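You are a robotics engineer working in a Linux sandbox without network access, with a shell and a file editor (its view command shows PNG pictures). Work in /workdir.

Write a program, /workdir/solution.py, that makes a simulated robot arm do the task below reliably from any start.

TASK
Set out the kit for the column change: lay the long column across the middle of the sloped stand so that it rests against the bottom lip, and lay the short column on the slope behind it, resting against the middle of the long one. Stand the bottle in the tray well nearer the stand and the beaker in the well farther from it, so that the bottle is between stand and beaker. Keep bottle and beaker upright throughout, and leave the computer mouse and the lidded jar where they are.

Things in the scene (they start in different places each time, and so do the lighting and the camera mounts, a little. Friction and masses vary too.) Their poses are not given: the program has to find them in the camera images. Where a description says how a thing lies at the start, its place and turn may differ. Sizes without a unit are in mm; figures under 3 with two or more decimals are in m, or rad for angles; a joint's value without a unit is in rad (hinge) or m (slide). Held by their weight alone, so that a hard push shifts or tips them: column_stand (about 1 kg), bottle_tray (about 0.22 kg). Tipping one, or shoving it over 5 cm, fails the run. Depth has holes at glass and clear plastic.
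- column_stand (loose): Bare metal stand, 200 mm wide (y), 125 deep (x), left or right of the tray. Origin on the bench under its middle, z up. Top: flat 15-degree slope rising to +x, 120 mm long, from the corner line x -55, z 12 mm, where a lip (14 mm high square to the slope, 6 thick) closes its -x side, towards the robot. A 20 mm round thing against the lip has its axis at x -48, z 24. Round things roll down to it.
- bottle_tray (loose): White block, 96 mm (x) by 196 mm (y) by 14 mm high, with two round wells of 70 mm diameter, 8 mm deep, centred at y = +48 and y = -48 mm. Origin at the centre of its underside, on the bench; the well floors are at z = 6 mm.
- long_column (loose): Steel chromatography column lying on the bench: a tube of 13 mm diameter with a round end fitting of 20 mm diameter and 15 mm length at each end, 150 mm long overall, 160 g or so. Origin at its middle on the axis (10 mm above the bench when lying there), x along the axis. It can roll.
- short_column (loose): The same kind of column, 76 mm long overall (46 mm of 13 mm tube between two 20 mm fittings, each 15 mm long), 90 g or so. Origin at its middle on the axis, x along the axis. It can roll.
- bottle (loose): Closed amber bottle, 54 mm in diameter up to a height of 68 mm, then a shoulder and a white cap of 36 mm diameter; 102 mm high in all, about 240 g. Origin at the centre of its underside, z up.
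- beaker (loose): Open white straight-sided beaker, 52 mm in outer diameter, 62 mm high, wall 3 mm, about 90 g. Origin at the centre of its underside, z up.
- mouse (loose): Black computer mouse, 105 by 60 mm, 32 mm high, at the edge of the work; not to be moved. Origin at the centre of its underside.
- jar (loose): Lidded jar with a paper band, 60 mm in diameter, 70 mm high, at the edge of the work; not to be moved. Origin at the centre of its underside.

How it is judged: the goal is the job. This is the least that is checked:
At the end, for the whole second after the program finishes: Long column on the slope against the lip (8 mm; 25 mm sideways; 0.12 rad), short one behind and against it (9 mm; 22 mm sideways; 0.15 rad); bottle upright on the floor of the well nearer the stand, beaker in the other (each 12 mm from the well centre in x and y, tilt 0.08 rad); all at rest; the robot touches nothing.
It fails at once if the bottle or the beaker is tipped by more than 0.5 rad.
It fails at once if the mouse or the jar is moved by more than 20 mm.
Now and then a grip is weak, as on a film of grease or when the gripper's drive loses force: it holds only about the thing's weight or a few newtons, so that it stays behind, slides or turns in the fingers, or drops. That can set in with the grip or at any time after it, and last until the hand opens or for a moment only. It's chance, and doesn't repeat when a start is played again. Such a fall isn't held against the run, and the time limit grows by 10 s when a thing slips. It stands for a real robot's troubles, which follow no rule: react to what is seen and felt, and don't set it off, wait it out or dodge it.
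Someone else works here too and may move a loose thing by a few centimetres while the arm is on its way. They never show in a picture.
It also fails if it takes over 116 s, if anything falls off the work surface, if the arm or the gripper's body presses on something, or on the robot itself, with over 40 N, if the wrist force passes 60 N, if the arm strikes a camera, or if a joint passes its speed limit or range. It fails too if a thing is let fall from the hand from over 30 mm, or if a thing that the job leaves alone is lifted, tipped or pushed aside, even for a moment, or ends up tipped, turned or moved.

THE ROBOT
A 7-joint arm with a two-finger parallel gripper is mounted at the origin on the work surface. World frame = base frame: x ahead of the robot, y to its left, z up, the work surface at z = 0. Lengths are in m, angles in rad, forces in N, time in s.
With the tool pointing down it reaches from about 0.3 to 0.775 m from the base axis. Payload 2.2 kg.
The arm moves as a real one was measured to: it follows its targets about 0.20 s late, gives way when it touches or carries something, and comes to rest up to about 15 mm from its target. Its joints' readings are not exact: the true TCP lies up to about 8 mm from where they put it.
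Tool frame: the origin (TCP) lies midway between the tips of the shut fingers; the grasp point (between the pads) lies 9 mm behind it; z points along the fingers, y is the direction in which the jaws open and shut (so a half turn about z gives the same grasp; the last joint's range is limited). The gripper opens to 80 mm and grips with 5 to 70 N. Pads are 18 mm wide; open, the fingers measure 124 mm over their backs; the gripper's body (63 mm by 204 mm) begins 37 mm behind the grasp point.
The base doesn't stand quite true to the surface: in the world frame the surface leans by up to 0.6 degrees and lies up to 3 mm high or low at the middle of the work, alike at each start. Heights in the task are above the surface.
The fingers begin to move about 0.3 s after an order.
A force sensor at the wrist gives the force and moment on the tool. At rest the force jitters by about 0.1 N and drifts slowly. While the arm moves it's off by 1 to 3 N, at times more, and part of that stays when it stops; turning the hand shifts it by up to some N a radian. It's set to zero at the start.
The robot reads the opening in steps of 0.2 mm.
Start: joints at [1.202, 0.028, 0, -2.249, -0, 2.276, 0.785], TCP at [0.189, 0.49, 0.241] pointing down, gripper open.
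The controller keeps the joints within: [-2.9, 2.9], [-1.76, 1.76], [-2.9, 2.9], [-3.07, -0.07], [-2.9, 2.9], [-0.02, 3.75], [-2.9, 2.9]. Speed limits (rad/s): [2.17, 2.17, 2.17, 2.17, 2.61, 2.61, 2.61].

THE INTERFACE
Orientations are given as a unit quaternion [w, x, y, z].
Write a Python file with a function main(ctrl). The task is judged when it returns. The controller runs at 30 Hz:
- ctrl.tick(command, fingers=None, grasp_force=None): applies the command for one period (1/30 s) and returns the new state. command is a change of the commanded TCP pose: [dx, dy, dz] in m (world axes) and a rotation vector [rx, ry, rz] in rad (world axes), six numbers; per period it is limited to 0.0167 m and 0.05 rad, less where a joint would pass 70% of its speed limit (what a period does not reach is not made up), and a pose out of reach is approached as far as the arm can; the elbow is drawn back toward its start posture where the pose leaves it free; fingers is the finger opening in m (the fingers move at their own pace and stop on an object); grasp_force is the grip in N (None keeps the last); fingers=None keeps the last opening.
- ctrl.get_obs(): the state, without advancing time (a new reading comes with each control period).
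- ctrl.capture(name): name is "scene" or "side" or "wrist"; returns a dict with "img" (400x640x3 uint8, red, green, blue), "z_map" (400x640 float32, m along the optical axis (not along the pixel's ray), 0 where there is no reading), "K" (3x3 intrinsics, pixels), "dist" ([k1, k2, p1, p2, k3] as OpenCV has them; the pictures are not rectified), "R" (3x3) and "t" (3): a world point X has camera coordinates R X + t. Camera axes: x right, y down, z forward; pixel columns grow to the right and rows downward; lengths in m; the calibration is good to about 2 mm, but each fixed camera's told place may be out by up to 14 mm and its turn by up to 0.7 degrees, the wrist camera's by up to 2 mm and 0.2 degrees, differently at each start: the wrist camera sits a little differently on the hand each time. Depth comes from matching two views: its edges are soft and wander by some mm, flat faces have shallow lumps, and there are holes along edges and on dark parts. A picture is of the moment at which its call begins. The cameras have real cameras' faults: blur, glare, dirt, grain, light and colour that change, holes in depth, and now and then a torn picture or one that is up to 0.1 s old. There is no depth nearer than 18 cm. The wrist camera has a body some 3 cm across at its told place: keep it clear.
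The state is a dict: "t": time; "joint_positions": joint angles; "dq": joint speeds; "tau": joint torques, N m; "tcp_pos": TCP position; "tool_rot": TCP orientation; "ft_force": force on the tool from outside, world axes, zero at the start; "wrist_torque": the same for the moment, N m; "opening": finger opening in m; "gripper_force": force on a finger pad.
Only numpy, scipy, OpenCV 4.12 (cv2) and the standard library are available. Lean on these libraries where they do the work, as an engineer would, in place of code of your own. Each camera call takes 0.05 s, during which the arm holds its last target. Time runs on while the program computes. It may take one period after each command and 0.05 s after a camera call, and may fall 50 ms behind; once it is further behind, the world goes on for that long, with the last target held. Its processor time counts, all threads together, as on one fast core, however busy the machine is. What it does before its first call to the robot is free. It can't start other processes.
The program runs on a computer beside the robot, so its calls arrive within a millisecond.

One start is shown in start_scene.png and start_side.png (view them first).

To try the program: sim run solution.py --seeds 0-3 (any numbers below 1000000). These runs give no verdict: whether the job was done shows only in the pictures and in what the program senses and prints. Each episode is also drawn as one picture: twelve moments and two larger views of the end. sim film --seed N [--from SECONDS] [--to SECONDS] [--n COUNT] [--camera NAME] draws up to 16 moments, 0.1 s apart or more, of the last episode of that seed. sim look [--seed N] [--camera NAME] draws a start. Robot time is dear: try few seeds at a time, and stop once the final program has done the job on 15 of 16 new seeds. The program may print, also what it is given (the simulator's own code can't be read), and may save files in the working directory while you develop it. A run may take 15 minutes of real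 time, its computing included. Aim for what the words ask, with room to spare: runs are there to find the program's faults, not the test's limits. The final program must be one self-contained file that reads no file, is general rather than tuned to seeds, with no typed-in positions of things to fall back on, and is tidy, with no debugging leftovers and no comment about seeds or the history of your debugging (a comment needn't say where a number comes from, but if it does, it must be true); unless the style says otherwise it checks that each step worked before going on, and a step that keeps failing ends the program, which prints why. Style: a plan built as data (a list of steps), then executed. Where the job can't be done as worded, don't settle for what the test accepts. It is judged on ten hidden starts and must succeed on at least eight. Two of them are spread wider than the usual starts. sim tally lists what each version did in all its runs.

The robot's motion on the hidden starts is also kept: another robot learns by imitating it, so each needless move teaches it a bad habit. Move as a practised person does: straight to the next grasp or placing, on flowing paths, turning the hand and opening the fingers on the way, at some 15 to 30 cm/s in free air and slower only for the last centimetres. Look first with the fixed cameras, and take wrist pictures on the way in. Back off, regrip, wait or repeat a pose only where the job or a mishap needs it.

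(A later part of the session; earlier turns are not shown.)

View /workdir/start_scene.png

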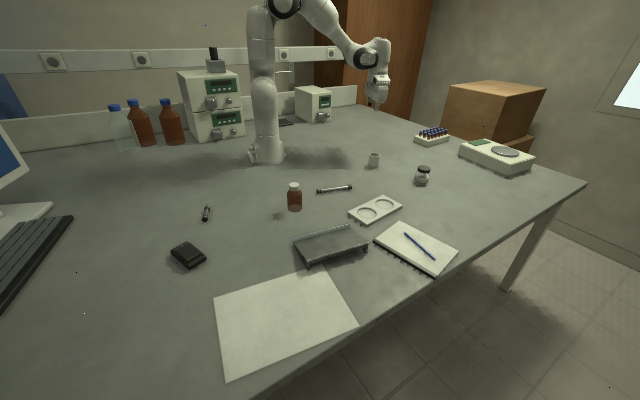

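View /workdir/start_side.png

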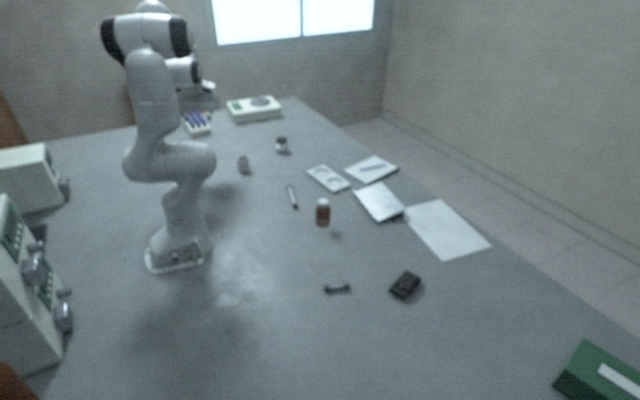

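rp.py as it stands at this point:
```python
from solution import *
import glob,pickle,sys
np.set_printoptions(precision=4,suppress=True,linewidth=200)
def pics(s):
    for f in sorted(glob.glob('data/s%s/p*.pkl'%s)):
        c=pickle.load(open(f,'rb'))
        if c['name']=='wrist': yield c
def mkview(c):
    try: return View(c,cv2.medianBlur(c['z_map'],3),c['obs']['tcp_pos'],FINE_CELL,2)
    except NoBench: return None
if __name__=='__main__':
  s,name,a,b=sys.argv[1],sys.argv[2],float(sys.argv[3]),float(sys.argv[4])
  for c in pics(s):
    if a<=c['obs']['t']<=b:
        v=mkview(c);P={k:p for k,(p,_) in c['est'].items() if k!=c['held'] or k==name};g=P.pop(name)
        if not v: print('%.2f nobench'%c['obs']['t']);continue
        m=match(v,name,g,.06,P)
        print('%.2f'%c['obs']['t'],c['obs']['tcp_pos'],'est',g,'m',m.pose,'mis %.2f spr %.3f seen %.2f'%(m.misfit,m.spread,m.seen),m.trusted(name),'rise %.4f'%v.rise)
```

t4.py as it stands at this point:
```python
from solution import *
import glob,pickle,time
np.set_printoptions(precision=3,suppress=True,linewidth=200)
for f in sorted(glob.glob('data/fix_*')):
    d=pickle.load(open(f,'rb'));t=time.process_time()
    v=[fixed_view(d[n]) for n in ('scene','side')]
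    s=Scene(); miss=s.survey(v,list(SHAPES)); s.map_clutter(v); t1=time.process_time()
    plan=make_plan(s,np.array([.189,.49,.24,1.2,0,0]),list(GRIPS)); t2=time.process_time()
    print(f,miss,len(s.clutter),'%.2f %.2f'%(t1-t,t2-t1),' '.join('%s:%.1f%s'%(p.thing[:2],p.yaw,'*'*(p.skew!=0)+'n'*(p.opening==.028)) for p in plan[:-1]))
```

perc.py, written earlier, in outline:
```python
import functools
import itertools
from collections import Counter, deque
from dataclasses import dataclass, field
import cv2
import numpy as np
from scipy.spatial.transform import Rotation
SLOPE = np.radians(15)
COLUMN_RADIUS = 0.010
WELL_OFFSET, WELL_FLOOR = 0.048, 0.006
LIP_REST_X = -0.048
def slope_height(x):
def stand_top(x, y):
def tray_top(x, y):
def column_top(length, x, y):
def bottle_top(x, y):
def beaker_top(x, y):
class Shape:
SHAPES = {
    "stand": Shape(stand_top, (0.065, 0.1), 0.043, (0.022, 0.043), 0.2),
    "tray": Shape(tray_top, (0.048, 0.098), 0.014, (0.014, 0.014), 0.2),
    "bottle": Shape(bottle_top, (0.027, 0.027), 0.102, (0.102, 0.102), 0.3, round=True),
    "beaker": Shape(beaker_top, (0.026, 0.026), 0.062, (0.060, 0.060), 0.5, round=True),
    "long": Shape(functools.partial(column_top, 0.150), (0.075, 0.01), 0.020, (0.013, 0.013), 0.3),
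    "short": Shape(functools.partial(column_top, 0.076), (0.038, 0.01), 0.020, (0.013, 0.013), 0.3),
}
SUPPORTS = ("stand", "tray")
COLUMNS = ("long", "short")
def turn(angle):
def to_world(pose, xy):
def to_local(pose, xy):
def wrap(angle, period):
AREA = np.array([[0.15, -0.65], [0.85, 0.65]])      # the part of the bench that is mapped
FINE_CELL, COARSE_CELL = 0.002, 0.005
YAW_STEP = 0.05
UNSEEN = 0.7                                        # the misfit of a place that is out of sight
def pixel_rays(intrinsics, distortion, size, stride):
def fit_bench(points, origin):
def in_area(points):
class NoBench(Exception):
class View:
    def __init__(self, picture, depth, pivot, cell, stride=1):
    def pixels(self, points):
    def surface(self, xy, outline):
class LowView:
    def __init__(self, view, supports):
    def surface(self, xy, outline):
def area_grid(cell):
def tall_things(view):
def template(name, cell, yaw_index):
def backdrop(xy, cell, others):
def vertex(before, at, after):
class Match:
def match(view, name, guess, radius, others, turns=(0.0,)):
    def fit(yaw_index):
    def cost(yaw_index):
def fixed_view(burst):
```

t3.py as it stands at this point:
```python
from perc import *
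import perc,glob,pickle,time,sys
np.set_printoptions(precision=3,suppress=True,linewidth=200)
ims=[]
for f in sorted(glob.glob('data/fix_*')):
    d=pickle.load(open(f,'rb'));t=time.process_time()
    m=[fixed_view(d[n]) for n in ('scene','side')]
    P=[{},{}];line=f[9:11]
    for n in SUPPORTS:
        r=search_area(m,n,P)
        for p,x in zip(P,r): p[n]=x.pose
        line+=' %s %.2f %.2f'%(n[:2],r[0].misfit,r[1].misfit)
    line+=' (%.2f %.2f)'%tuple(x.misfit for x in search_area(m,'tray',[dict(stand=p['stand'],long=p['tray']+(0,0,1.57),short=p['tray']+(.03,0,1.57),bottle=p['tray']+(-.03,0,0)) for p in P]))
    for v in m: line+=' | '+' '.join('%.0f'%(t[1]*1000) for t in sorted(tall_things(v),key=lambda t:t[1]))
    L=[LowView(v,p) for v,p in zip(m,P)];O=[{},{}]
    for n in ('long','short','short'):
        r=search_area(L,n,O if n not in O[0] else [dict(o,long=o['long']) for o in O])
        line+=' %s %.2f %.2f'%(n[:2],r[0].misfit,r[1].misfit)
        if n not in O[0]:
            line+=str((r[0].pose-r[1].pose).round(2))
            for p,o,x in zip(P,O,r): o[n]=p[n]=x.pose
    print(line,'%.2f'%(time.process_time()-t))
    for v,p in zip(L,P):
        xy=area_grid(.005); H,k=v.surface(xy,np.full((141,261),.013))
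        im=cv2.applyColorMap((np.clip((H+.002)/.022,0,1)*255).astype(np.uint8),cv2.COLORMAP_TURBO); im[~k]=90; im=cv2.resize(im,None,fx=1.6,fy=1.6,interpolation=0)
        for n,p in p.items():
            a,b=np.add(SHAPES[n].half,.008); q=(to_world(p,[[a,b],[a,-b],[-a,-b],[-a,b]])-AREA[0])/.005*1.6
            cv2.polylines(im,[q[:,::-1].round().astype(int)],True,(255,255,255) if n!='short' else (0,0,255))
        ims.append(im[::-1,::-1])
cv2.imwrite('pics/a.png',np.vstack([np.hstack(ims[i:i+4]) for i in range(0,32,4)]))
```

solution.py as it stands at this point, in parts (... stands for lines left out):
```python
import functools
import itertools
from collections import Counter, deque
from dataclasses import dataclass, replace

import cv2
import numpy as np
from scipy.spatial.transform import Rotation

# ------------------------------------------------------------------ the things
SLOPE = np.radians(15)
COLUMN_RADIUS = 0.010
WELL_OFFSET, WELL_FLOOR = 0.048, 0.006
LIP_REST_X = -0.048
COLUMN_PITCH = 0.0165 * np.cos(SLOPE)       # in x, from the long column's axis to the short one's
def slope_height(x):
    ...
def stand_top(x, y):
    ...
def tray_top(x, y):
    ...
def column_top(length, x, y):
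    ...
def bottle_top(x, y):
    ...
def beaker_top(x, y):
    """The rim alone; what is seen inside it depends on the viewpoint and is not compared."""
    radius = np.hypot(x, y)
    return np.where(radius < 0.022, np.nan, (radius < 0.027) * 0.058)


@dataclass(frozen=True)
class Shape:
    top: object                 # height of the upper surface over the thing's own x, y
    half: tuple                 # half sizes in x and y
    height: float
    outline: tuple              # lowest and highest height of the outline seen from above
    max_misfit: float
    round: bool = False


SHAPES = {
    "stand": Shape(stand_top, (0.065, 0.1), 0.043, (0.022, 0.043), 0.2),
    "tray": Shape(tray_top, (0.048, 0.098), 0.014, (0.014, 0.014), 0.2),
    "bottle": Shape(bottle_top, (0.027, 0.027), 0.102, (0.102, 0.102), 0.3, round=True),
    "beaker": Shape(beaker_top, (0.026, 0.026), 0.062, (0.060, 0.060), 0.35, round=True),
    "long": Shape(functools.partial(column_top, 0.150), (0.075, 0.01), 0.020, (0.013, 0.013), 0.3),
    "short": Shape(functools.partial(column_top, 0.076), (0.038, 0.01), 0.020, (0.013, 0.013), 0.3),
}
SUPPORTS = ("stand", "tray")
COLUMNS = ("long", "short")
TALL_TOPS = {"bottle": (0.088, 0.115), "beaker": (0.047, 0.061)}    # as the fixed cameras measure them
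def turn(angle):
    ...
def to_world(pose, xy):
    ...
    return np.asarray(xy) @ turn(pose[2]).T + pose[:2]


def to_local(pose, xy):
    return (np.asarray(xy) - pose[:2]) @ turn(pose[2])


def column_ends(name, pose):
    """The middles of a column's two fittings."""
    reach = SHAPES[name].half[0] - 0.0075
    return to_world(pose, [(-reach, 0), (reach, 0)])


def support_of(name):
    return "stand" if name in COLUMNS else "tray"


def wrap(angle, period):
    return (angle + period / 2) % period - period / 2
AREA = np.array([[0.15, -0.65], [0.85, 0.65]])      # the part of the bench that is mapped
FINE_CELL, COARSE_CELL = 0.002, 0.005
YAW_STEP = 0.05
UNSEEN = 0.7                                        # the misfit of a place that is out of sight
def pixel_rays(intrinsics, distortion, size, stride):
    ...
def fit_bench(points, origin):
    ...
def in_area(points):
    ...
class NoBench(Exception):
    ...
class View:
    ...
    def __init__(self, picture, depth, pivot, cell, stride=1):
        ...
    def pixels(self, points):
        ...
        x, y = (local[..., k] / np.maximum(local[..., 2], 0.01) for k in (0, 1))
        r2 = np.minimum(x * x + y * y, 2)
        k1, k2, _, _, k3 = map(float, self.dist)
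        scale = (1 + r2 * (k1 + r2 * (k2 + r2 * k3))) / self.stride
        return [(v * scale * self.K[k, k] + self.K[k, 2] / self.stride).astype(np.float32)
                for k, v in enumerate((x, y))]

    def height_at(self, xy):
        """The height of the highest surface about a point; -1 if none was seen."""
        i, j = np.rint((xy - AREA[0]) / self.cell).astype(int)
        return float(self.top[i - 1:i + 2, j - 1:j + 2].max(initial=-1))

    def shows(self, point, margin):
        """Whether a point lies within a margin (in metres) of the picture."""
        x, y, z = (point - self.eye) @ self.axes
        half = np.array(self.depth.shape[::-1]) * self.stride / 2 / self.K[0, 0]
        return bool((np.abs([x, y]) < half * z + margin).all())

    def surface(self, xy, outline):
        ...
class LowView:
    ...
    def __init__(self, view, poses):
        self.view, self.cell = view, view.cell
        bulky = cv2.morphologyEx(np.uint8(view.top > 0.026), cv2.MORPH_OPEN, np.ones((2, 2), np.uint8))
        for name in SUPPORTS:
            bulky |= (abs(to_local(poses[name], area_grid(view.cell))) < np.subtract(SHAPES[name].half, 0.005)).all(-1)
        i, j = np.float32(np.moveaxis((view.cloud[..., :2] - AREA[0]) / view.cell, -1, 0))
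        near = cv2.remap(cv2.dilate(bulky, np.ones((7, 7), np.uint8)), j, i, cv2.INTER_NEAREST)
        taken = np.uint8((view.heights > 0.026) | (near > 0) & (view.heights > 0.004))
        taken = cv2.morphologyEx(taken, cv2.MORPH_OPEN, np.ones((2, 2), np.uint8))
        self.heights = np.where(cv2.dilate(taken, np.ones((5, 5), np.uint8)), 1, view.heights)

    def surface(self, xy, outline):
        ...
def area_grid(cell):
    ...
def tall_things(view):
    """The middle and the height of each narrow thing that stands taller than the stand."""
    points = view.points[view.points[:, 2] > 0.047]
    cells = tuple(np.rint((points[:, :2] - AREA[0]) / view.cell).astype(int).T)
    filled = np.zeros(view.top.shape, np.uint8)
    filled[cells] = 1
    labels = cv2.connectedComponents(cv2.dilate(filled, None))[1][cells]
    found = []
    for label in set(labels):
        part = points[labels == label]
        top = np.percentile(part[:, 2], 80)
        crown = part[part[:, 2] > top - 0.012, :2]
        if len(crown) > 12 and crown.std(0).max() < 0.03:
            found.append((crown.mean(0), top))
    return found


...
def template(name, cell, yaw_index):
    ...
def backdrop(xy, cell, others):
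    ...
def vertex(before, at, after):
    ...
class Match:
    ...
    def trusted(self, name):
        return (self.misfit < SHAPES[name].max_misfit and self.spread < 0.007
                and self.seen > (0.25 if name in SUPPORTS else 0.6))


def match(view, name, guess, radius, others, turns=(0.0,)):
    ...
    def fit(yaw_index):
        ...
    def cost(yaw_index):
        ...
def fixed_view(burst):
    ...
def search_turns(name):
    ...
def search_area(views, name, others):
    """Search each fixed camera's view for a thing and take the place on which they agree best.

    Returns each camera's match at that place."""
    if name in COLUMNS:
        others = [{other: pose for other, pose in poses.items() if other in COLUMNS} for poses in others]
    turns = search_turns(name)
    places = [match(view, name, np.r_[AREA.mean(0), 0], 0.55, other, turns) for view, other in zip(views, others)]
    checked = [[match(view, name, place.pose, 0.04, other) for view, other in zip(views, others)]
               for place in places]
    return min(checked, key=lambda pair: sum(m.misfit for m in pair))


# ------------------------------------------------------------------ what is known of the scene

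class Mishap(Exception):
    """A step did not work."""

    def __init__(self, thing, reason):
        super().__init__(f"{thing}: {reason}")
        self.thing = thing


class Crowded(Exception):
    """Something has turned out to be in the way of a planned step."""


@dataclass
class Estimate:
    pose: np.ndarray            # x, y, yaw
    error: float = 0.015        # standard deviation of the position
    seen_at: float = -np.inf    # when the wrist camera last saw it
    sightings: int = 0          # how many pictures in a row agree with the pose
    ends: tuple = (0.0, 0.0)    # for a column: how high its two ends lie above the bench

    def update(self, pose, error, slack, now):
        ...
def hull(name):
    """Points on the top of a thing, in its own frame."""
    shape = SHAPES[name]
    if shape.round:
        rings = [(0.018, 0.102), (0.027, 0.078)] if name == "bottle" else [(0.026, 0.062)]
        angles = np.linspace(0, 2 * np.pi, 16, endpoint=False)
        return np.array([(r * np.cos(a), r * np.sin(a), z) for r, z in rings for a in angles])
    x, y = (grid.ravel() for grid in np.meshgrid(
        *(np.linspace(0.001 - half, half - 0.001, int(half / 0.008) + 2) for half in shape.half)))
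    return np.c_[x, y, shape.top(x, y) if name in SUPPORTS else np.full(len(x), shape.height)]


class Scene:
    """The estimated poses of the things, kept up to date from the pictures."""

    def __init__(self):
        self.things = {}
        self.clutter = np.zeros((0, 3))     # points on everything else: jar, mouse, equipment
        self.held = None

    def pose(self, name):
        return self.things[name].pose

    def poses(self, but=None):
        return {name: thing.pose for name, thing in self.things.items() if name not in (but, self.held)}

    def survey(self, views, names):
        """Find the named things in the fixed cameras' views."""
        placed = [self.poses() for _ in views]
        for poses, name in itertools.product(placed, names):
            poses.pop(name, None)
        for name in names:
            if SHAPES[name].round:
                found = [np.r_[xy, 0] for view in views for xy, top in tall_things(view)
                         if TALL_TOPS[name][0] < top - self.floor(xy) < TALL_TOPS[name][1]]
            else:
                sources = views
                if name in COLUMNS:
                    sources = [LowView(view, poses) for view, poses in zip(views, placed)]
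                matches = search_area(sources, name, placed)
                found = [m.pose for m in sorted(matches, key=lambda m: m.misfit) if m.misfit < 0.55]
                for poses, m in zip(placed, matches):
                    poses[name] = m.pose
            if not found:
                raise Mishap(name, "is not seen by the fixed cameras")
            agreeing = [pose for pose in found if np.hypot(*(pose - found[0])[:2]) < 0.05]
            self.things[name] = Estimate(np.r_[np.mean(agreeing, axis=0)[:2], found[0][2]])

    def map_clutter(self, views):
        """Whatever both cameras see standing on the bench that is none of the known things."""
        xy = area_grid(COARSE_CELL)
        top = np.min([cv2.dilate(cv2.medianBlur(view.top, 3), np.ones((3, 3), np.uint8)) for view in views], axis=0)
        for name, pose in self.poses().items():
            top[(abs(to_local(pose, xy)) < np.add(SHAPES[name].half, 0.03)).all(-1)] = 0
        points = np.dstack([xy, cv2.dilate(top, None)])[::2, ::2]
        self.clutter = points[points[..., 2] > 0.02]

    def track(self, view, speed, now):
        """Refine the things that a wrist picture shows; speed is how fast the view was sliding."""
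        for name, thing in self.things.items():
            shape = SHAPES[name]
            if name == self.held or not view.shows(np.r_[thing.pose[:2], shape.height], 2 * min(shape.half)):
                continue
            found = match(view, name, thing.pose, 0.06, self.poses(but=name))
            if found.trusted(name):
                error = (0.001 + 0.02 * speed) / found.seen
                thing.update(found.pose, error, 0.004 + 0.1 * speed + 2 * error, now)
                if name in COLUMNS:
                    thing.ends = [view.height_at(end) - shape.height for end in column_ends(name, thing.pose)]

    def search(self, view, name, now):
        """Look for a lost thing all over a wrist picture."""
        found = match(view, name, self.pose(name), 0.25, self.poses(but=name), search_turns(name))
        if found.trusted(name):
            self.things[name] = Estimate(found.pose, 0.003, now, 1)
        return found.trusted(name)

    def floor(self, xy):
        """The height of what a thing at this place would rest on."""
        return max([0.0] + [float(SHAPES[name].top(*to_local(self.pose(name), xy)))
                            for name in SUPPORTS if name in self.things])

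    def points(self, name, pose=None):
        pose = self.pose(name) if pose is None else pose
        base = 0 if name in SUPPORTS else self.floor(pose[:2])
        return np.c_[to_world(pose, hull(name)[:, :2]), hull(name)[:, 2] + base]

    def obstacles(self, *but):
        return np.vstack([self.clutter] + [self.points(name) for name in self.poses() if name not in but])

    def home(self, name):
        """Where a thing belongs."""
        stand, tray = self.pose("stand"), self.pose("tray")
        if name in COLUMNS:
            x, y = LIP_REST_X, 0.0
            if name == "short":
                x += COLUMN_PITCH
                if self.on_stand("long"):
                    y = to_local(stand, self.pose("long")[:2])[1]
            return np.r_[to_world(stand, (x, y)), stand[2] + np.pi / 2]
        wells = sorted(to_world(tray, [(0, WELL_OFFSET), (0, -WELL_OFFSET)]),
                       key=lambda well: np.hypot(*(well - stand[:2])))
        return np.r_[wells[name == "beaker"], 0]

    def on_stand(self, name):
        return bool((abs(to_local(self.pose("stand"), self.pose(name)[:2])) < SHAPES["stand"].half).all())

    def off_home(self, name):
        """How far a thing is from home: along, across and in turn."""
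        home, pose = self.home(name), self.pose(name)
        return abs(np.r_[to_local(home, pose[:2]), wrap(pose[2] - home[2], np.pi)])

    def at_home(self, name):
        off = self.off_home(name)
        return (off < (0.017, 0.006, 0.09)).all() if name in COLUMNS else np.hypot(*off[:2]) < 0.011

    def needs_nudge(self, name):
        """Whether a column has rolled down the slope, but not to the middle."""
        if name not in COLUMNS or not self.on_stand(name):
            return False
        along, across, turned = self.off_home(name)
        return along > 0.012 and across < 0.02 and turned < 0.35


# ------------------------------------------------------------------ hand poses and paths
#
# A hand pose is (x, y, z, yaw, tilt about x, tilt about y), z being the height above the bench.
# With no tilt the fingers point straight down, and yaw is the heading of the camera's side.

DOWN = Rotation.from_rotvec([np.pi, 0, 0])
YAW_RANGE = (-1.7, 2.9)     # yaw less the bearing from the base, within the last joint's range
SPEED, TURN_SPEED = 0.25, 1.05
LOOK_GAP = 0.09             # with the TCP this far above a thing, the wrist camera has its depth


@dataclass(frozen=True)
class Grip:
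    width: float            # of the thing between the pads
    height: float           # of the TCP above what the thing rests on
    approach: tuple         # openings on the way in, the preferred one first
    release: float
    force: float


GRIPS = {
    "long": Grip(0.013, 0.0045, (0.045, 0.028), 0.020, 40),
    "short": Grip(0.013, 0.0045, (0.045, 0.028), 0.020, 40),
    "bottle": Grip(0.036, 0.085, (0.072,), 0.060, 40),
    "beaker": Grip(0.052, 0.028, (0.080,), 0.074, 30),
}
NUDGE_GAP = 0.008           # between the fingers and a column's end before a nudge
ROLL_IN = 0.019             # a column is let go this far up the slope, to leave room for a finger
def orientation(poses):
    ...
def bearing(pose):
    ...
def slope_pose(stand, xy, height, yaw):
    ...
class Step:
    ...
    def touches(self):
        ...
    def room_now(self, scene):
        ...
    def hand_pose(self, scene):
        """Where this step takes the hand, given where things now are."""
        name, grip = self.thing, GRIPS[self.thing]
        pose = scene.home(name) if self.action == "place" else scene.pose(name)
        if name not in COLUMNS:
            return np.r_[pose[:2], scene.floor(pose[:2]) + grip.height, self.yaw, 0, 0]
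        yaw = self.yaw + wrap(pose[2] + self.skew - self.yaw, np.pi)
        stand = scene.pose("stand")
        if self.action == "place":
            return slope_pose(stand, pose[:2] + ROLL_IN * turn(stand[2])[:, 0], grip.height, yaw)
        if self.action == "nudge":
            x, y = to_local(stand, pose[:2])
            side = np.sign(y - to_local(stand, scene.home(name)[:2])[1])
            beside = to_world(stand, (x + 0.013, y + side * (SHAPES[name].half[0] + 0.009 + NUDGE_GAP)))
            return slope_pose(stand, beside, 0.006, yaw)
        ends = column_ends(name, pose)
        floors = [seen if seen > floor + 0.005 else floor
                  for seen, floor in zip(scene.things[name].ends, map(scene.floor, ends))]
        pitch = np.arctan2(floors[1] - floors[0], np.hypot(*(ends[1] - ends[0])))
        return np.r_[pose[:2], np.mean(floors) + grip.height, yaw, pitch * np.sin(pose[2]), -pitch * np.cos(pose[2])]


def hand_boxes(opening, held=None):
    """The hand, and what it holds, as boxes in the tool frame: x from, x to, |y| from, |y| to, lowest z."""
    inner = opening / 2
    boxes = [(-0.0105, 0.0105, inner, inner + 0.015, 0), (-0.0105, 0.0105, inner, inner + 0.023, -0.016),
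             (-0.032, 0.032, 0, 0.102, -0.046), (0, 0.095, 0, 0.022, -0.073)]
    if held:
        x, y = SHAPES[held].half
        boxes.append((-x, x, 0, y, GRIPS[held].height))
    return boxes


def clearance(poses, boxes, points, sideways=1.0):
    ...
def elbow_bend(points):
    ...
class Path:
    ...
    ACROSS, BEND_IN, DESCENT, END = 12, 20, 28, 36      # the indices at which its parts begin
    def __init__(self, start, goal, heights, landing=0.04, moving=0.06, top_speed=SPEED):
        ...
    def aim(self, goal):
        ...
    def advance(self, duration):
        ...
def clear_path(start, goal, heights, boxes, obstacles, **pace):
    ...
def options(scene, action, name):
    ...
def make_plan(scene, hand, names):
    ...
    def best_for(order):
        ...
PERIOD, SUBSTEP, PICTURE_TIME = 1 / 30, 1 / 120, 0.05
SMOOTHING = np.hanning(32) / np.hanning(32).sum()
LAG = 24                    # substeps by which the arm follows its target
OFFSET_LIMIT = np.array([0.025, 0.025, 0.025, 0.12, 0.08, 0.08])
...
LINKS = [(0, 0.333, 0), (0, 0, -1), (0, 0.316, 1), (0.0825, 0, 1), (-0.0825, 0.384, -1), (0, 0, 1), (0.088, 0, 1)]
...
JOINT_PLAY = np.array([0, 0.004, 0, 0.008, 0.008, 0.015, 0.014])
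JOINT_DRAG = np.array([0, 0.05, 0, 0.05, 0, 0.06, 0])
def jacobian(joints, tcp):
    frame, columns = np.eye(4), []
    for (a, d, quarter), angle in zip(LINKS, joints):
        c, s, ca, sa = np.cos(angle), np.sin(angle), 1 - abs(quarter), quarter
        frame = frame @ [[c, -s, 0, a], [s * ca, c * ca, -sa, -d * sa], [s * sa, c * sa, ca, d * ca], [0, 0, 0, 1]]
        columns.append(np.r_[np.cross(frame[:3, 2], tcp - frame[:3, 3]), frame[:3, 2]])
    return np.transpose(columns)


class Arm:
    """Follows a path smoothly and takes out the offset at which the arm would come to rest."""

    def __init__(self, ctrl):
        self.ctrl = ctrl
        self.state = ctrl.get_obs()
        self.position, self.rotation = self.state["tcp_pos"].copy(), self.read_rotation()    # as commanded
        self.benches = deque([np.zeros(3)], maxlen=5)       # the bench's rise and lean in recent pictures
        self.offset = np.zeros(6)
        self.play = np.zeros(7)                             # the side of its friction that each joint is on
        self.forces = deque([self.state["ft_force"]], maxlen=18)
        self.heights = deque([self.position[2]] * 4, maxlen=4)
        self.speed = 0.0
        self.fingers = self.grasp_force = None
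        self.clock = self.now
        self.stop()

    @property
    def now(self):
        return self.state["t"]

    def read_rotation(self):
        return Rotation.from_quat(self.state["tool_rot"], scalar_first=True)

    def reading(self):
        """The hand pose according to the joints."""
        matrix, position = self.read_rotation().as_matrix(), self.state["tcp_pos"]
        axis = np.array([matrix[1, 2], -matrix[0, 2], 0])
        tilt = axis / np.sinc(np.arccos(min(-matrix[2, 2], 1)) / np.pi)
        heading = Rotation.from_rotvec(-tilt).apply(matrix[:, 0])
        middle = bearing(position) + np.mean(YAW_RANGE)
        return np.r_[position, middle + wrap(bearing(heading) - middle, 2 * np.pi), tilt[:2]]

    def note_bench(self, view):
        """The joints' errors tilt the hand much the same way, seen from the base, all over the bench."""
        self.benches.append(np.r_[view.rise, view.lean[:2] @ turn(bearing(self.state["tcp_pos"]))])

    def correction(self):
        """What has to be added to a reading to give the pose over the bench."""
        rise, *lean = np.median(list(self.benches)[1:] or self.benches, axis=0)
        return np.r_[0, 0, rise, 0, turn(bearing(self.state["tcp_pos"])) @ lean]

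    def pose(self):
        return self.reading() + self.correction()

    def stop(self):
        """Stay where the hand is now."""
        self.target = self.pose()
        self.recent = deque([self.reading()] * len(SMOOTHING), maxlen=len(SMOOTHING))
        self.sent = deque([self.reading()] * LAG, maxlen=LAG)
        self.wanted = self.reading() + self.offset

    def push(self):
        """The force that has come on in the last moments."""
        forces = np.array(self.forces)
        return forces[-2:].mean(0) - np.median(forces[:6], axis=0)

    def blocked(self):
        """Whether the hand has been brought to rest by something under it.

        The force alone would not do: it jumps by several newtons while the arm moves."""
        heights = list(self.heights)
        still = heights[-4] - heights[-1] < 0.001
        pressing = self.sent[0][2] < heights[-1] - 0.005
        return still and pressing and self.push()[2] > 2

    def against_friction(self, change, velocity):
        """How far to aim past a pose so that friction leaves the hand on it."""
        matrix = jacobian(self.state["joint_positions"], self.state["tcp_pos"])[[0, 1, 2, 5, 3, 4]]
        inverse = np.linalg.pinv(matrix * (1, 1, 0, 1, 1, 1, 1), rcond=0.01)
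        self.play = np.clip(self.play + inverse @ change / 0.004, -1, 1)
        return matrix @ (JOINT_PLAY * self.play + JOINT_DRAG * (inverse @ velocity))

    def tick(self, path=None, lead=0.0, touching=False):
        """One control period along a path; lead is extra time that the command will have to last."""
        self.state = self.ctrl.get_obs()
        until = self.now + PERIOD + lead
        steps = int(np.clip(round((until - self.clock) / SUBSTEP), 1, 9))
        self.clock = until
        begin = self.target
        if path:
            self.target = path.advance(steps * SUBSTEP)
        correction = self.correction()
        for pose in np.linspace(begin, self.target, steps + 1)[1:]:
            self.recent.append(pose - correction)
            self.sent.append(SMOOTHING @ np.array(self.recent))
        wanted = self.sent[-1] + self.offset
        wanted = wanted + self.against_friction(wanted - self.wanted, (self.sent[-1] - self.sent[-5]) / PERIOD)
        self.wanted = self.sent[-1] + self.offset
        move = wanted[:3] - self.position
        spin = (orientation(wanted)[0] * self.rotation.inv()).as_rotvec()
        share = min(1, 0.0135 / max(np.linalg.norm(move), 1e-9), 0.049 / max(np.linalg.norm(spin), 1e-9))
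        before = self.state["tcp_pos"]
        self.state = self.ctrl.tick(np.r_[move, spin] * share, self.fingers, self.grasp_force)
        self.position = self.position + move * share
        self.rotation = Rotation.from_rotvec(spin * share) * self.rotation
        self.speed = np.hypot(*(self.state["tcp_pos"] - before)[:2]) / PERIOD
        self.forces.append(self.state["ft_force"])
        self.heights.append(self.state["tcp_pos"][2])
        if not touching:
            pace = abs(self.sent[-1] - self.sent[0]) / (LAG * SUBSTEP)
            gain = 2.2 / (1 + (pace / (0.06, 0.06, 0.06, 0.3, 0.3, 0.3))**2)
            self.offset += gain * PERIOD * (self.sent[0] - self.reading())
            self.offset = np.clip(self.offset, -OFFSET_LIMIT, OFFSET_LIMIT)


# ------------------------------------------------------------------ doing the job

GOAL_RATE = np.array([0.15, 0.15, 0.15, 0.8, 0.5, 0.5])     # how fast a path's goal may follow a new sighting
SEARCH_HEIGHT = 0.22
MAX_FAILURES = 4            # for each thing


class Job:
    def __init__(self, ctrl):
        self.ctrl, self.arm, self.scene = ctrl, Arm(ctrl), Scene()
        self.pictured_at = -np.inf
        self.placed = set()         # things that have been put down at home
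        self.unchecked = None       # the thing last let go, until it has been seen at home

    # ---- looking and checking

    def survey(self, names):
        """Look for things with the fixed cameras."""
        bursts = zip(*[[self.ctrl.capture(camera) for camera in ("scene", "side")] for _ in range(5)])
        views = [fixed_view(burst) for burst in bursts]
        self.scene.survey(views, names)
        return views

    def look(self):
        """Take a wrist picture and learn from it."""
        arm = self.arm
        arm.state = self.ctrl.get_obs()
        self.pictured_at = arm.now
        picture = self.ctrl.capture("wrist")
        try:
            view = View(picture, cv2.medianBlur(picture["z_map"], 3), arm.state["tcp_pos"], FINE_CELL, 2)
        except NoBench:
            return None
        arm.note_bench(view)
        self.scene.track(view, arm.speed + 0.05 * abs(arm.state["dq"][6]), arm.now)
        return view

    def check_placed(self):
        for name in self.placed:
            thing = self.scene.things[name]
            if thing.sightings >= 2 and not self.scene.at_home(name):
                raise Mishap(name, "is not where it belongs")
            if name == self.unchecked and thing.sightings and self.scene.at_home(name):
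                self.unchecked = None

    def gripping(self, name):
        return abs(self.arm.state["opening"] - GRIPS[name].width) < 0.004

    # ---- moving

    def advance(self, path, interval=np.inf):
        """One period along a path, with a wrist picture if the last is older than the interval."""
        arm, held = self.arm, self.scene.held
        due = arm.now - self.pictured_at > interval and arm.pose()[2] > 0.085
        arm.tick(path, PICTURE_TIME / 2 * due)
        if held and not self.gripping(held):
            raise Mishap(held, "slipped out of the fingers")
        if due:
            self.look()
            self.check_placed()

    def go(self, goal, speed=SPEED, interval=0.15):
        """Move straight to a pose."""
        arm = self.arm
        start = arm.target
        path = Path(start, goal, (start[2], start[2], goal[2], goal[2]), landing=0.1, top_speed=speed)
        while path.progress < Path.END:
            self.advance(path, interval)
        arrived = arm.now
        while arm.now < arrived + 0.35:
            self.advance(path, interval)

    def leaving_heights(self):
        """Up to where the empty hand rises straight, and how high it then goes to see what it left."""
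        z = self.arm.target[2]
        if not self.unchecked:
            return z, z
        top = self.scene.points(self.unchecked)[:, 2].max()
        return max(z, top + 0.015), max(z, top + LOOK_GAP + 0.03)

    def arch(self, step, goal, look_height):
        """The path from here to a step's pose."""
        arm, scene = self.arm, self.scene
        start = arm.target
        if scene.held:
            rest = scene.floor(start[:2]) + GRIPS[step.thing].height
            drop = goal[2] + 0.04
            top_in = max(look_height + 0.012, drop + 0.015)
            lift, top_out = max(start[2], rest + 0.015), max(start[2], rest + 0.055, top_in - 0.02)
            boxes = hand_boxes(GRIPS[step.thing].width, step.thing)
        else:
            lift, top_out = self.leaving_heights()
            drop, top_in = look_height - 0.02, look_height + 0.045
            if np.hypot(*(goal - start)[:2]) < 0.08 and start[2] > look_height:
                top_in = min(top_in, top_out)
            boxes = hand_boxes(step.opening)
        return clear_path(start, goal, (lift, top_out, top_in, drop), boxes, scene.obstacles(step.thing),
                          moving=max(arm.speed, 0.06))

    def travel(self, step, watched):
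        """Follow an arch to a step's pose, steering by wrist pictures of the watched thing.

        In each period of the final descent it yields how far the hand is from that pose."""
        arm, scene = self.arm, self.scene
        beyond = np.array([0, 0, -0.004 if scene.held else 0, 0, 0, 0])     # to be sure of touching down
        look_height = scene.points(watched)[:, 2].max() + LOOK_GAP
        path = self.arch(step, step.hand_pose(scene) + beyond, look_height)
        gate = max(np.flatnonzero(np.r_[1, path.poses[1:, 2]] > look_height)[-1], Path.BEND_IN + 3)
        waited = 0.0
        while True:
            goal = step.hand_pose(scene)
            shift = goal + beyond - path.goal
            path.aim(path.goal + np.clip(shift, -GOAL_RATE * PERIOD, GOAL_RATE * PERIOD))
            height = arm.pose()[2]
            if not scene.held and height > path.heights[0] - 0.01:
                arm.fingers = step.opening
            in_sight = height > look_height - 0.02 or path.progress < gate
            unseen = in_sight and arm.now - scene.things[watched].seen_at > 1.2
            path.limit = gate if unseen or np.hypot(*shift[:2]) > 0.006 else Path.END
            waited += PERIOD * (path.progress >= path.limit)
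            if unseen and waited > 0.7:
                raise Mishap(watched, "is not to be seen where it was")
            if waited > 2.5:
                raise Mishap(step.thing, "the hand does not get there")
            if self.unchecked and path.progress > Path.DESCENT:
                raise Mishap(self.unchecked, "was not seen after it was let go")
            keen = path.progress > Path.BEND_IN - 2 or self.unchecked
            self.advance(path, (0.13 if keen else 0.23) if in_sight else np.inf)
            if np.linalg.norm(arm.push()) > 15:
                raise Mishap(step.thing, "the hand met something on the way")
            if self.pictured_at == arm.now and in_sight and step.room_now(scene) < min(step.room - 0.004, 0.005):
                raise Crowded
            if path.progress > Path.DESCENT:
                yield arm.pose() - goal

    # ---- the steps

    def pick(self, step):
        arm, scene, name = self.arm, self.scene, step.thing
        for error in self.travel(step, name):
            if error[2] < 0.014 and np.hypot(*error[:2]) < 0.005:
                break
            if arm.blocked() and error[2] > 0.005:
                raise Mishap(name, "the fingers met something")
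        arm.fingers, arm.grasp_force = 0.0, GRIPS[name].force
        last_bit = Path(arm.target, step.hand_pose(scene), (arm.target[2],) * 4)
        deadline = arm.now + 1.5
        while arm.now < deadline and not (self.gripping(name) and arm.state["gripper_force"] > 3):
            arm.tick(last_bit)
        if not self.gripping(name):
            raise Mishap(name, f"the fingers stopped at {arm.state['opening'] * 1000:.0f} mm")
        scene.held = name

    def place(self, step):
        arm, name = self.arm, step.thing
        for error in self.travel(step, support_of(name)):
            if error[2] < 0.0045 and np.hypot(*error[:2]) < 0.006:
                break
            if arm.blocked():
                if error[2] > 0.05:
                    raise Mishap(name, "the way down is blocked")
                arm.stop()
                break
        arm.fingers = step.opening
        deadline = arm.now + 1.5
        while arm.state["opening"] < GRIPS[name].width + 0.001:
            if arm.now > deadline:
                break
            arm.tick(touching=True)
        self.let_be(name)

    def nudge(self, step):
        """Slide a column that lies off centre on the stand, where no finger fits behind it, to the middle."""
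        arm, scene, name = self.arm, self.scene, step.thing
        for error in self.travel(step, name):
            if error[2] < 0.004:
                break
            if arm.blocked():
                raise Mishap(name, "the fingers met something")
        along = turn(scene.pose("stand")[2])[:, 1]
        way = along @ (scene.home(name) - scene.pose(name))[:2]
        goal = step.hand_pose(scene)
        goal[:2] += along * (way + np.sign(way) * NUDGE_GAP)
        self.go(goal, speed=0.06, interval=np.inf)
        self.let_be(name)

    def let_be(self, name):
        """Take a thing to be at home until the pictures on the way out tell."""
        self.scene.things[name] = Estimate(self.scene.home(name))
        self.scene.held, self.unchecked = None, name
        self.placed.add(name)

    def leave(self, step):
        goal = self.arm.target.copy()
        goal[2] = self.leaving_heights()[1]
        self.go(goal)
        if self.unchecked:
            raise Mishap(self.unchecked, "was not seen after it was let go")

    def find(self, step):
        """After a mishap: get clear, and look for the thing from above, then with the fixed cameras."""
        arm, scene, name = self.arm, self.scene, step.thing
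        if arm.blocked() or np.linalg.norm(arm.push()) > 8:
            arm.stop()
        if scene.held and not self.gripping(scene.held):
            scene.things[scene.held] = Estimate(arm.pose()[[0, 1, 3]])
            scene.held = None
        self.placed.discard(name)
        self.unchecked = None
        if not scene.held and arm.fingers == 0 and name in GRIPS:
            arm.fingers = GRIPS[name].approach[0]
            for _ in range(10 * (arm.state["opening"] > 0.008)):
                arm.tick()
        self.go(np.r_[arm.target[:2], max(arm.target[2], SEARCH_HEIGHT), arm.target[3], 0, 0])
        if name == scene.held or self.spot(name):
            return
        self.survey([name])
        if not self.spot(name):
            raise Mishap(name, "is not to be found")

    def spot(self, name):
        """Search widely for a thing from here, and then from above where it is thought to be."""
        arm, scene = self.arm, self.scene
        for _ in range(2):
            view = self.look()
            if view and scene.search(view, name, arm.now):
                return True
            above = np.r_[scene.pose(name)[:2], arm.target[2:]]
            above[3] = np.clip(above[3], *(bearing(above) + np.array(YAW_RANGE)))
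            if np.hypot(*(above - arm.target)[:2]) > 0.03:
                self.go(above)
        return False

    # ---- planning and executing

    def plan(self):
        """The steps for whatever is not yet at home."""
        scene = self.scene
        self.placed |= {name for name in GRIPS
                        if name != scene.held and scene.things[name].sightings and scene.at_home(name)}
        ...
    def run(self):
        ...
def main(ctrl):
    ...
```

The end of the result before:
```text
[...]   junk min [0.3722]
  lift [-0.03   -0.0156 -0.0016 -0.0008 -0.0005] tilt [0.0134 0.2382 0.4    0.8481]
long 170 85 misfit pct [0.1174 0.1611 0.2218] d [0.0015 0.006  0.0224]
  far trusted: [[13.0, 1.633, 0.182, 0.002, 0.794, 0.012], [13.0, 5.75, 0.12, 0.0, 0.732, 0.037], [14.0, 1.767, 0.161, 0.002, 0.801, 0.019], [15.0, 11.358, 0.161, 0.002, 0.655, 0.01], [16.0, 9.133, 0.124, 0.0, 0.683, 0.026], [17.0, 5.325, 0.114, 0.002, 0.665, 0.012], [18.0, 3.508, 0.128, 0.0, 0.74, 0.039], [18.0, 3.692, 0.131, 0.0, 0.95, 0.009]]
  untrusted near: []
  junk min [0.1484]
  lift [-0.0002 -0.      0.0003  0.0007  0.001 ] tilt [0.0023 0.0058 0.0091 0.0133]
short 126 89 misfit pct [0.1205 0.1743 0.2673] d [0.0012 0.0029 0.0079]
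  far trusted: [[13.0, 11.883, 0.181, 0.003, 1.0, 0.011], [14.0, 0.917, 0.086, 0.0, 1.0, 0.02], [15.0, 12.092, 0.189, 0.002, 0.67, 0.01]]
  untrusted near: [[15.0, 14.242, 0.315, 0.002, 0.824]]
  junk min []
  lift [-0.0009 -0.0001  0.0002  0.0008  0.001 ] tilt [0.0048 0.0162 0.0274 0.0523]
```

```bash
cd /workdir; python3 - <<'E'
s=open('solution.py').read()
def rep(a,b):
    global s
    assert s.count(a)>=1,a
    s=s.replace(a,b)
def cut(a,b,new=''):
    global s
    i=s.index(a);j=s.index(b,i);s=s[:i]+new+s[j:]
cut("    def height_at(","    def shows(",'''    def perch(self, name, pose, floor):
        """If a thing is not sitting flat on the floor: how high it sits, and its slopes in x and y."""
        shape = SHAPES[name]
        n = int(shape.half[0] / self.cell)
        cells = np.mgrid[-n:n + 1, -n:n + 1].reshape(2, -1).T + np.rint((pose[:2] - AREA[0]) / self.cell).astype(int)
        x, y = to_local(pose, cells * self.cell + AREA[0]).T
        top = self.top[tuple(np.clip(cells, 0, np.subtract(self.top.shape, 1)).T)]
        nominal = np.nan_to_num(shape.top(x, y))
        crest = (top > 0) & (nominal > 0) & (shape.round | (abs(y) < 0.003))
        if crest.sum() < 20:
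            return None
        lift = top[crest] - (shape.height if shape.round else nominal[crest])
        low, high = np.percentile(lift, (15, 85)) - floor
        if high < 0.004 and (shape.round or low > -0.004):
            return None
        terms = np.c_[np.ones(len(x)), x, y * shape.round][crest]
        fitting = abs(lift - np.median(lift)) < 0.015
        for _ in range(3):
            plane = np.linalg.lstsq(terms[fitting], lift[fitting], rcond=None)[0]
            fitting = abs(terms @ plane - lift) < 0.004
        return np.r_[plane[0], turn(pose[2]) @ np.clip(plane[1:], -0.4, 0.4)]

''')
rep('''    ends: tuple = (0.0, 0.0)    # for a column: how high its two ends lie above the bench
''','''    perches: list = field(default_factory=list)     # View.perch in the last pictures

    def perch(self):
        """Height and slopes, if the last pictures agree that the thing is propped up on something."""
        last = self.perches[-2:]
        return np.mean(last, axis=0) if last and all(perch is not None for perch in last) else None
''')
rep("import dataclass, replace","import dataclass, field, replace")
cut("                if name in COLUMNS:\n                    thing.ends","\n    def search(",'''                if name in GRIPS:
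                    thing.perches.append(view.perch(name, found.pose, self.floor(found.pose[:2])))
''')
cut("def column_ends","def support_of")
cut("        if name not in COLUMNS:\n            return np.r_[pose[:2], scene.floor","\n\ndef hand_boxes",'''        yaw, stand = self.yaw, scene.pose("stand")
        if name in COLUMNS:
            yaw += wrap(pose[2] + self.skew - yaw, np.pi)
        if name in COLUMNS and self.action == "place":
            return slope_pose(stand, pose[:2] + ROLL_IN * turn(stand[2])[:, 0], grip.height, yaw)
        if self.action == "nudge":
            x, y = to_local(stand, pose[:2])
            side = np.sign(y - to_local(stand, scene.home(name)[:2])[1])
            beside = to_world(stand, (x + 0.013, y + side * (SHAPES[name].half[0] + 0.009 + NUDGE_GAP)))
            return slope_pose(stand, beside, 0.006, yaw)
        perch = scene.things[name].perch() if self.action == "pick" else None
        if perch is None:
            return np.r_[pose[:2], scene.floor(pose[:2]) + grip.height, yaw, 0, 0]
        below_top = SHAPES[name].height - grip.height
        return np.r_[pose[:2] + below_top * perch[1:], perch[0] + grip.height, yaw, perch[2], -perch[1]]
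''')
rep('''    def at_home(self, name):
        off = self.off_home(name)
        return (off < (0.017, 0.006, 0.09)).all() if name in COLUMNS else np.hypot(*off[:2]) < 0.011
''','''    def at_home(self, name, leeway=0.0):
        off = self.off_home(name) - (leeway, leeway, 10 * leeway)
        if name in COLUMNS:
            return (off < (0.017, 0.006, 0.09)).all()
        return (off[:2] < 0.010).all() and (leeway > 0 or self.things[name].perch() is None)
''')
cut("        for name in self.placed:\n            thing = self.scene","\n    def gripping",'''        """Confirm the thing just let go; of those confirmed before, notice any that has been moved."""
        for name in self.placed:
            sightings = self.scene.things[name].sightings
            there = self.scene.at_home(name, leeway=0 if name == self.unchecked else 0.008)
            if sightings >= 2 and not there:
                raise Mishap(name, "is not where it belongs")
            if name == self.unchecked and sightings and there:
                self.unchecked = None
''')
rep("(0.25 if name in SUPPORTS else 0.6)","(0.25 if name in SUPPORTS else 0.5)")
rep("(0.060, 0.060), 0.35,","(0.060, 0.060), 0.38,")
rep("0.013, 0.0045, (0.045","0.013, 0.0035, (0.045")
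rep('''    force: float

''','''    force: float
    slide: float            # how far the thing can slide down and still be held

''')
rep("0.020, 40)","0.020, 40, 0.005)");rep("0.060, 40)","0.060, 40, 0.012)");rep("0.074, 30)","0.074, 30, 0.025)")
rep("GRIPS[held].height))","GRIPS[held].height + GRIPS[held].slide))")
rep("view.top > 0.026","view.top > 0.023")
# contact guard
rep('''            if np.linalg.norm(arm.push()) > 15:
''','''            if np.linalg.norm(arm.push()) > (15 if path.progress < Path.DESCENT else 30):
''')
rep("error[2] > 0.05:","error[2] > GRIPS[name].slide + 0.018:")
cut("        arm.fingers, arm.grasp_force = 0.0","\n    def place(",'''        last_bit = Path(arm.target, step.hand_pose(scene), (arm.target[2],) * 4)
        if not self.close_on(name, last_bit):
            print(f"At {arm.now:.1f} s the grip on the {name} feels weak; gripping again.")
            self.open_to(GRIPS[name].release, GRIPS[name].release - 0.002)
            self.close_on(name, last_bit)
        scene.held = name

    def close_on(self, name, path):
        """Shut the fingers on a thing; returns whether the grip came up to strength."""
        arm, force = self.arm, GRIPS[name].force
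        arm.fingers, arm.grasp_force = 0.0, force
        deadline = arm.now + 1.5
        while arm.now < deadline:
            arm.tick(path)
            if self.gripping(name) and arm.state["gripper_force"] > 0.7 * force:
                return True
            if self.gripping(name):
                deadline = min(deadline, arm.now + 0.25)
        if not self.gripping(name):
            width = arm.state["opening"]
            self.open_to(GRIPS[name].approach[0], min(width + 0.006, GRIPS[name].approach[0] - 0.002))
            raise Mishap(name, f"the fingers stopped at {width * 1000:.0f} mm")
        return False

    def open_to(self, opening, enough):
        """Open the fingers, and wait until they are open enough."""
        arm = self.arm
        arm.fingers, deadline = opening, arm.now + 1.0
        while arm.state["opening"] < enough and arm.now < deadline:
            arm.tick(touching=True)
''')
cut("        arm.fingers = step.opening\n        deadline","        self.let_be(name)",'''        self.open_to(step.opening, GRIPS[name].width + 0.001)
''')
cut("        if arm.blocked() or np.linalg.norm","\n    # ---- planning and",'''        if arm.target[2] < arm.pose()[2] - 0.003 or np.linalg.norm(arm.push()) > 8:
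            arm.stop()
        if scene.held and not self.gripping(scene.held):
            scene.things[scene.held] = Estimate(arm.pose()[[0, 1, 3]])
            scene.held = None
        self.placed.discard(name)
        self.unchecked = None
        height = max(arm.target[2], SHAPES[name].height + LOOK_GAP + 0.06)
        self.go(np.r_[arm.target[:2], height, arm.target[3], 0, 0])
        if name == scene.held or self.spot(name) or self.spot(name, from_above=True):
            return
        self.survey([name])
        if not self.spot(name, from_above=True):
            raise Mishap(name, "is not to be found")

    def spot(self, name, from_above=False):
        """Search a wrist picture widely for a thing, from here or from high above where it should be."""
        arm, scene = self.arm, self.scene
        if from_above:
            self.go(np.r_[arm.target[:2], SEARCH_HEIGHT, arm.target[3:]])
            above = np.r_[scene.pose(name)[:2], arm.target[2:]]
            above[:2] *= np.clip(np.hypot(*above[:2]), *REACH) / np.hypot(*above[:2])
            above[3] = np.clip(above[3], *(bearing(above) + np.array(YAW_RANGE)))
            self.go(above)
        for _ in range(2):
            view = self.look()
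            if view and scene.search(view, name, arm.now):
                self.look()
                return True
        return False
''')
rep("SEARCH_HEIGHT = 0.22","SEARCH_HEIGHT = 0.26\nREACH = (0.3, 0.74)")
rep("landing=0.1, top_speed=speed)","landing=0.1,\n                    moving=max(arm.pace(), 0.06), top_speed=speed)")
rep("moving=max(arm.speed, 0.06))","moving=max(arm.pace(), 0.06))")
rep('''    def push(self):''','''    def pace(self):
        """The speed of the target."""
        return np.linalg.norm((self.recent[-1] - self.recent[-5])[:3]) / PERIOD

    def push(self):''')
rep('''        while path.progress < Path.END:
            self.advance(path, interval)
        arrived''','''        if np.allclose(start, goal, atol=0.002):
            return
        while path.progress < Path.END:
            self.advance(path, interval)
        arrived''')
# tall things: agreement between the cameras, away from the border
rep('''        if len(crown) > 12 and crown.std(0).max() < 0.03:''','''        whole = in_area(crown + 0.02).all() and in_area(crown - 0.02).all()
        if len(crown) > 12 and crown.std(0).max() < 0.03 and whole:''')
rep('''TALL_TOPS[name][1]]
''','''TALL_TOPS[name][1]]
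                found = sorted(found, key=lambda pose: -sum(np.hypot(*(pose - other)[:2]) < 0.05 for other in found))
''')
open('solution.py','w').write(s)
E
cat > t6.py <<'E'
from rp import *
for s in (13,14,15,16,17,18):
    n=0;bad=[]
    for c in pics(s):
        v=mkview(c)
        if not v: continue
        sc=Scene();sc.things={k:Estimate(p) for k,(p,_) in c['est'].items()};sc.held=c['held']
        sc.track(v,.2,1.)
        for k,t in sc.things.items():
            n+=len(t.perches)
            if t.perch() is not None: bad.append((k,round(c['obs']['t'],1),t.perch()))
    print(s,n,bad)
import solution
solution.AREA[:]=[[-.1,-.9],[1.,.95]]
d=pickle.load(open('data/fix_16.pkl','rb'));ims=[]
for n in ('scene','side'):
    H=fixed_view(d[n]).top;im=cv2.applyColorMap((np.clip((H+.005)/.11,0,1)*255).astype(np.uint8),cv2.COLORMAP_TURBO);cv2.rectangle(im,(50,50),(310,190),(255,255,255));ims.append(im[::-1,::-1])
cv2.imwrite('pics/a.png',cv2.resize(np.hstack(ims),None,fx=2,fy=2,interpolation=0))
E
export OPENBLAS_NUM_THREADS=1 OPENCV_FOR_THREADS_NUM=1; python3 t6.py; python3 t4.py | cut -c1-150; sed -i 's/from perc import/from solution import/; s/import perc,/import /' t3.py; python3 t3.py 2>&1| cut -c60-; python3 t6.py >/dev/null
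```

View /workdir/pics/a.png

```text
13 42 [('bottle', 1.4, array([ 0.0004,  0.0161, -0.1158]))]
14 59 []
15 61 []
16 52 [('short', 0.9, array([0.0002, 0.0051, 0.0046])), ('short', 1.2, array([0.0002, 0.02  , 0.0169]))]
17 55 [('short', 19.4, array([ 0.0004, -0.0021, -0.0001])), ('short', 21.9, array([ 0.0003, -0.0128, -0.0005]))]
18 50 [('bottle', 16.6, array([ 0.0011, -0.0372, -0.0535]))]
data/fix_10.pkl None 137 0.41 0.02 lo:1.6 lo:1.4 sh:1.7n sh:1.4 be:1.5 be:1.5 bo:1.5 bo:1.5
data/fix_11.pkl None 130 0.36 0.01 bo:1.4 bo:1.4 lo:1.7 lo:1.4 be:0.4 be:-1.2 sh:-0.6 sh:1.4
data/fix_12.pkl None 124 0.36 0.01 bo:1.1 bo:1.1 lo:1.3 lo:1.4 be:1.4 be:1.1 sh:0.7 sh:1.4
data/fix_13.pkl None 142 0.36 0.01 bo:1.4 bo:1.4 lo:1.3 lo:1.5 sh:1.2 sh:1.5 be:1.4 be:1.4
data/fix_14.pkl None 139 0.37 0.01 lo:1.6 lo:1.7 be:1.4 be:1.1 sh:1.0 sh:1.7 bo:1.7 bo:1.7
data/fix_15.pkl None 145 0.35 0.01 be:1.2 be:1.5 lo:1.6 lo:1.4 bo:1.5 bo:1.5 sh:1.8 sh:1.4
data/fix_16.pkl None 106 0.36 0.01 bo:1.2 bo:1.2 lo:1.4 lo:1.5 be:1.5 be:1.5 sh:1.0 sh:1.5
data/fix_17.pkl None 140 0.35 0.01 bo:1.3 bo:1.3 lo:1.3 lo:1.5 be:0.3 be:-1.0 sh:0.0 sh:1.5
data/fix_18.pkl None 132 0.36 0.02 lo:1.9 lo:1.4 sh:1.8 sh:1.4 bo:1.3 bo:1.3 be:1.3 be:1.3
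data/fix_19.pkl None 144 0.35 0.01 be:0.8 be:1.1 lo:1.5 lo:1.4 sh:1.1n sh:1.4 bo:1.3 bo:1.3
data/fix_20.pkl None 149 0.35 0.01 bo:1.3 bo:1.3 lo:1.4 lo:1.6 be:1.5 be:1.5 sh:0.3 sh:1.6
data/fix_21.pkl None 149 0.35 0.01 lo:1.9 lo:1.4 sh:1.5 sh:1.4 be:1.4 be:1.4 bo:1.4 bo:1.4
data/fix_22.pkl None 126 0.35 0.01 lo:1.5 lo:1.6 sh:0.5 sh:1.6 bo:1.4 bo:1.4 be:1.4 be:1.4
data/fix_23.pkl None 132 0.37 0.01 lo:1.3 lo:1.4 be:0.9 be:0.1 bo:-0.1 bo:-0.4 sh:-0.5 sh:1.4
data/fix_24.pkl None 121 0.35 0.01 bo:1.4 bo:1.4 lo:1.9 lo:1.6 be:1.1 be:1.1 sh:0.3 sh:1.6
data/fix_25.pkl None 135 0.37 0.01 lo:1.5 lo:1.5 sh:1.5 sh:1.5 bo:0.4 bo:-0.7 be:-0.9 be:-0.9
6 102 lo 0.27 0.29[ 0.01 -0.01 -0.01] sh 0.29 0.34[ 0.   -0.   -0.04] sh 0.53 0.70 0.55
7 96 lo 0.30 0.31[ 0.   -0.   -0.02] sh 0.29 0.28[-0.01 -0.01 -0.02] sh 0.69 0.51 0.47
8 100 lo 0.29 0.30[ 0.01 -0.01 -0.05] sh 0.27 0.30[ 0.01 -0.01 -0.05] sh 0.69 0.45 0.48
 97 lo 0.31 0.38[-0.    0.01 -0.01] sh 0.28 0.28[-0.01  0.   -0.02] sh 0.57 0.70 0.49
8 98 lo 0.27 0.31[ 0.   -0.   -0.03] sh 0.38 0.36[-0.   -0.   -0.33] sh 0.73 0.45 0.48
9 97 lo 0.29 0.30[-0.   -0.01 -0.02] sh 0.28 0.25[-0.   -0.   -0.12] sh 0.62 0.49 0.47
0 100 lo 0.26 0.28[0.01 0.01 0.02] sh 0.42 0.46[ 0.02 -0.    0.22] sh 0.55 0.60 0.47
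0 100 lo 0.31 0.39[ 0.01 -0.01  0.  ] sh 0.23 0.58[ 0.   -0.01 -0.01] sh 0.67 0.50 0.47
5 102 lo 0.28 0.34[ 0.01  0.01 -0.04] sh 0.33 0.30[ 0.01 -0.01 -0.13] sh 0.54 0.70 0.45
1 102 lo 0.43 0.39[-0.   -0.01 -0.04] sh 0.34 0.31[-0.   -0.    0.22] sh 0.71 0.43 0.45
8 100 lo 0.25 0.34[ 0.  -0.  -0.1] sh 0.37 0.37[ 0.01  0.   -0.08] sh 0.89 0.50 0.44
7 100 lo 0.31 0.28[-0.01  0.   -0.  ] sh 0.45 0.39[-0.01 -0.01  0.08] sh 0.72 0.45 0.45
9 99 lo 0.32 0.28[0.   0.01 0.07] sh 0.27 0.32[0.   0.01 0.03] sh 0.70 0.51 0.48
7 100 lo 0.33 0.38[ 0.02  0.01 -0.  ] sh 0.31 0.24[ 0.    0.01 -0.01] sh 0.71 0.44 0.48
 100 lo 0.32 0.27[0.01 0.01 0.  ] sh 0.36 0.47[ 0.01  0.01 -0.05] sh 0.68 0.52 0.46
7 102 lo 0.22 0.30[-0.01 -0.01  0.03] sh 0.32 0.21[-0.   -0.   -0.03] sh 0.71 0.41 0.49
```

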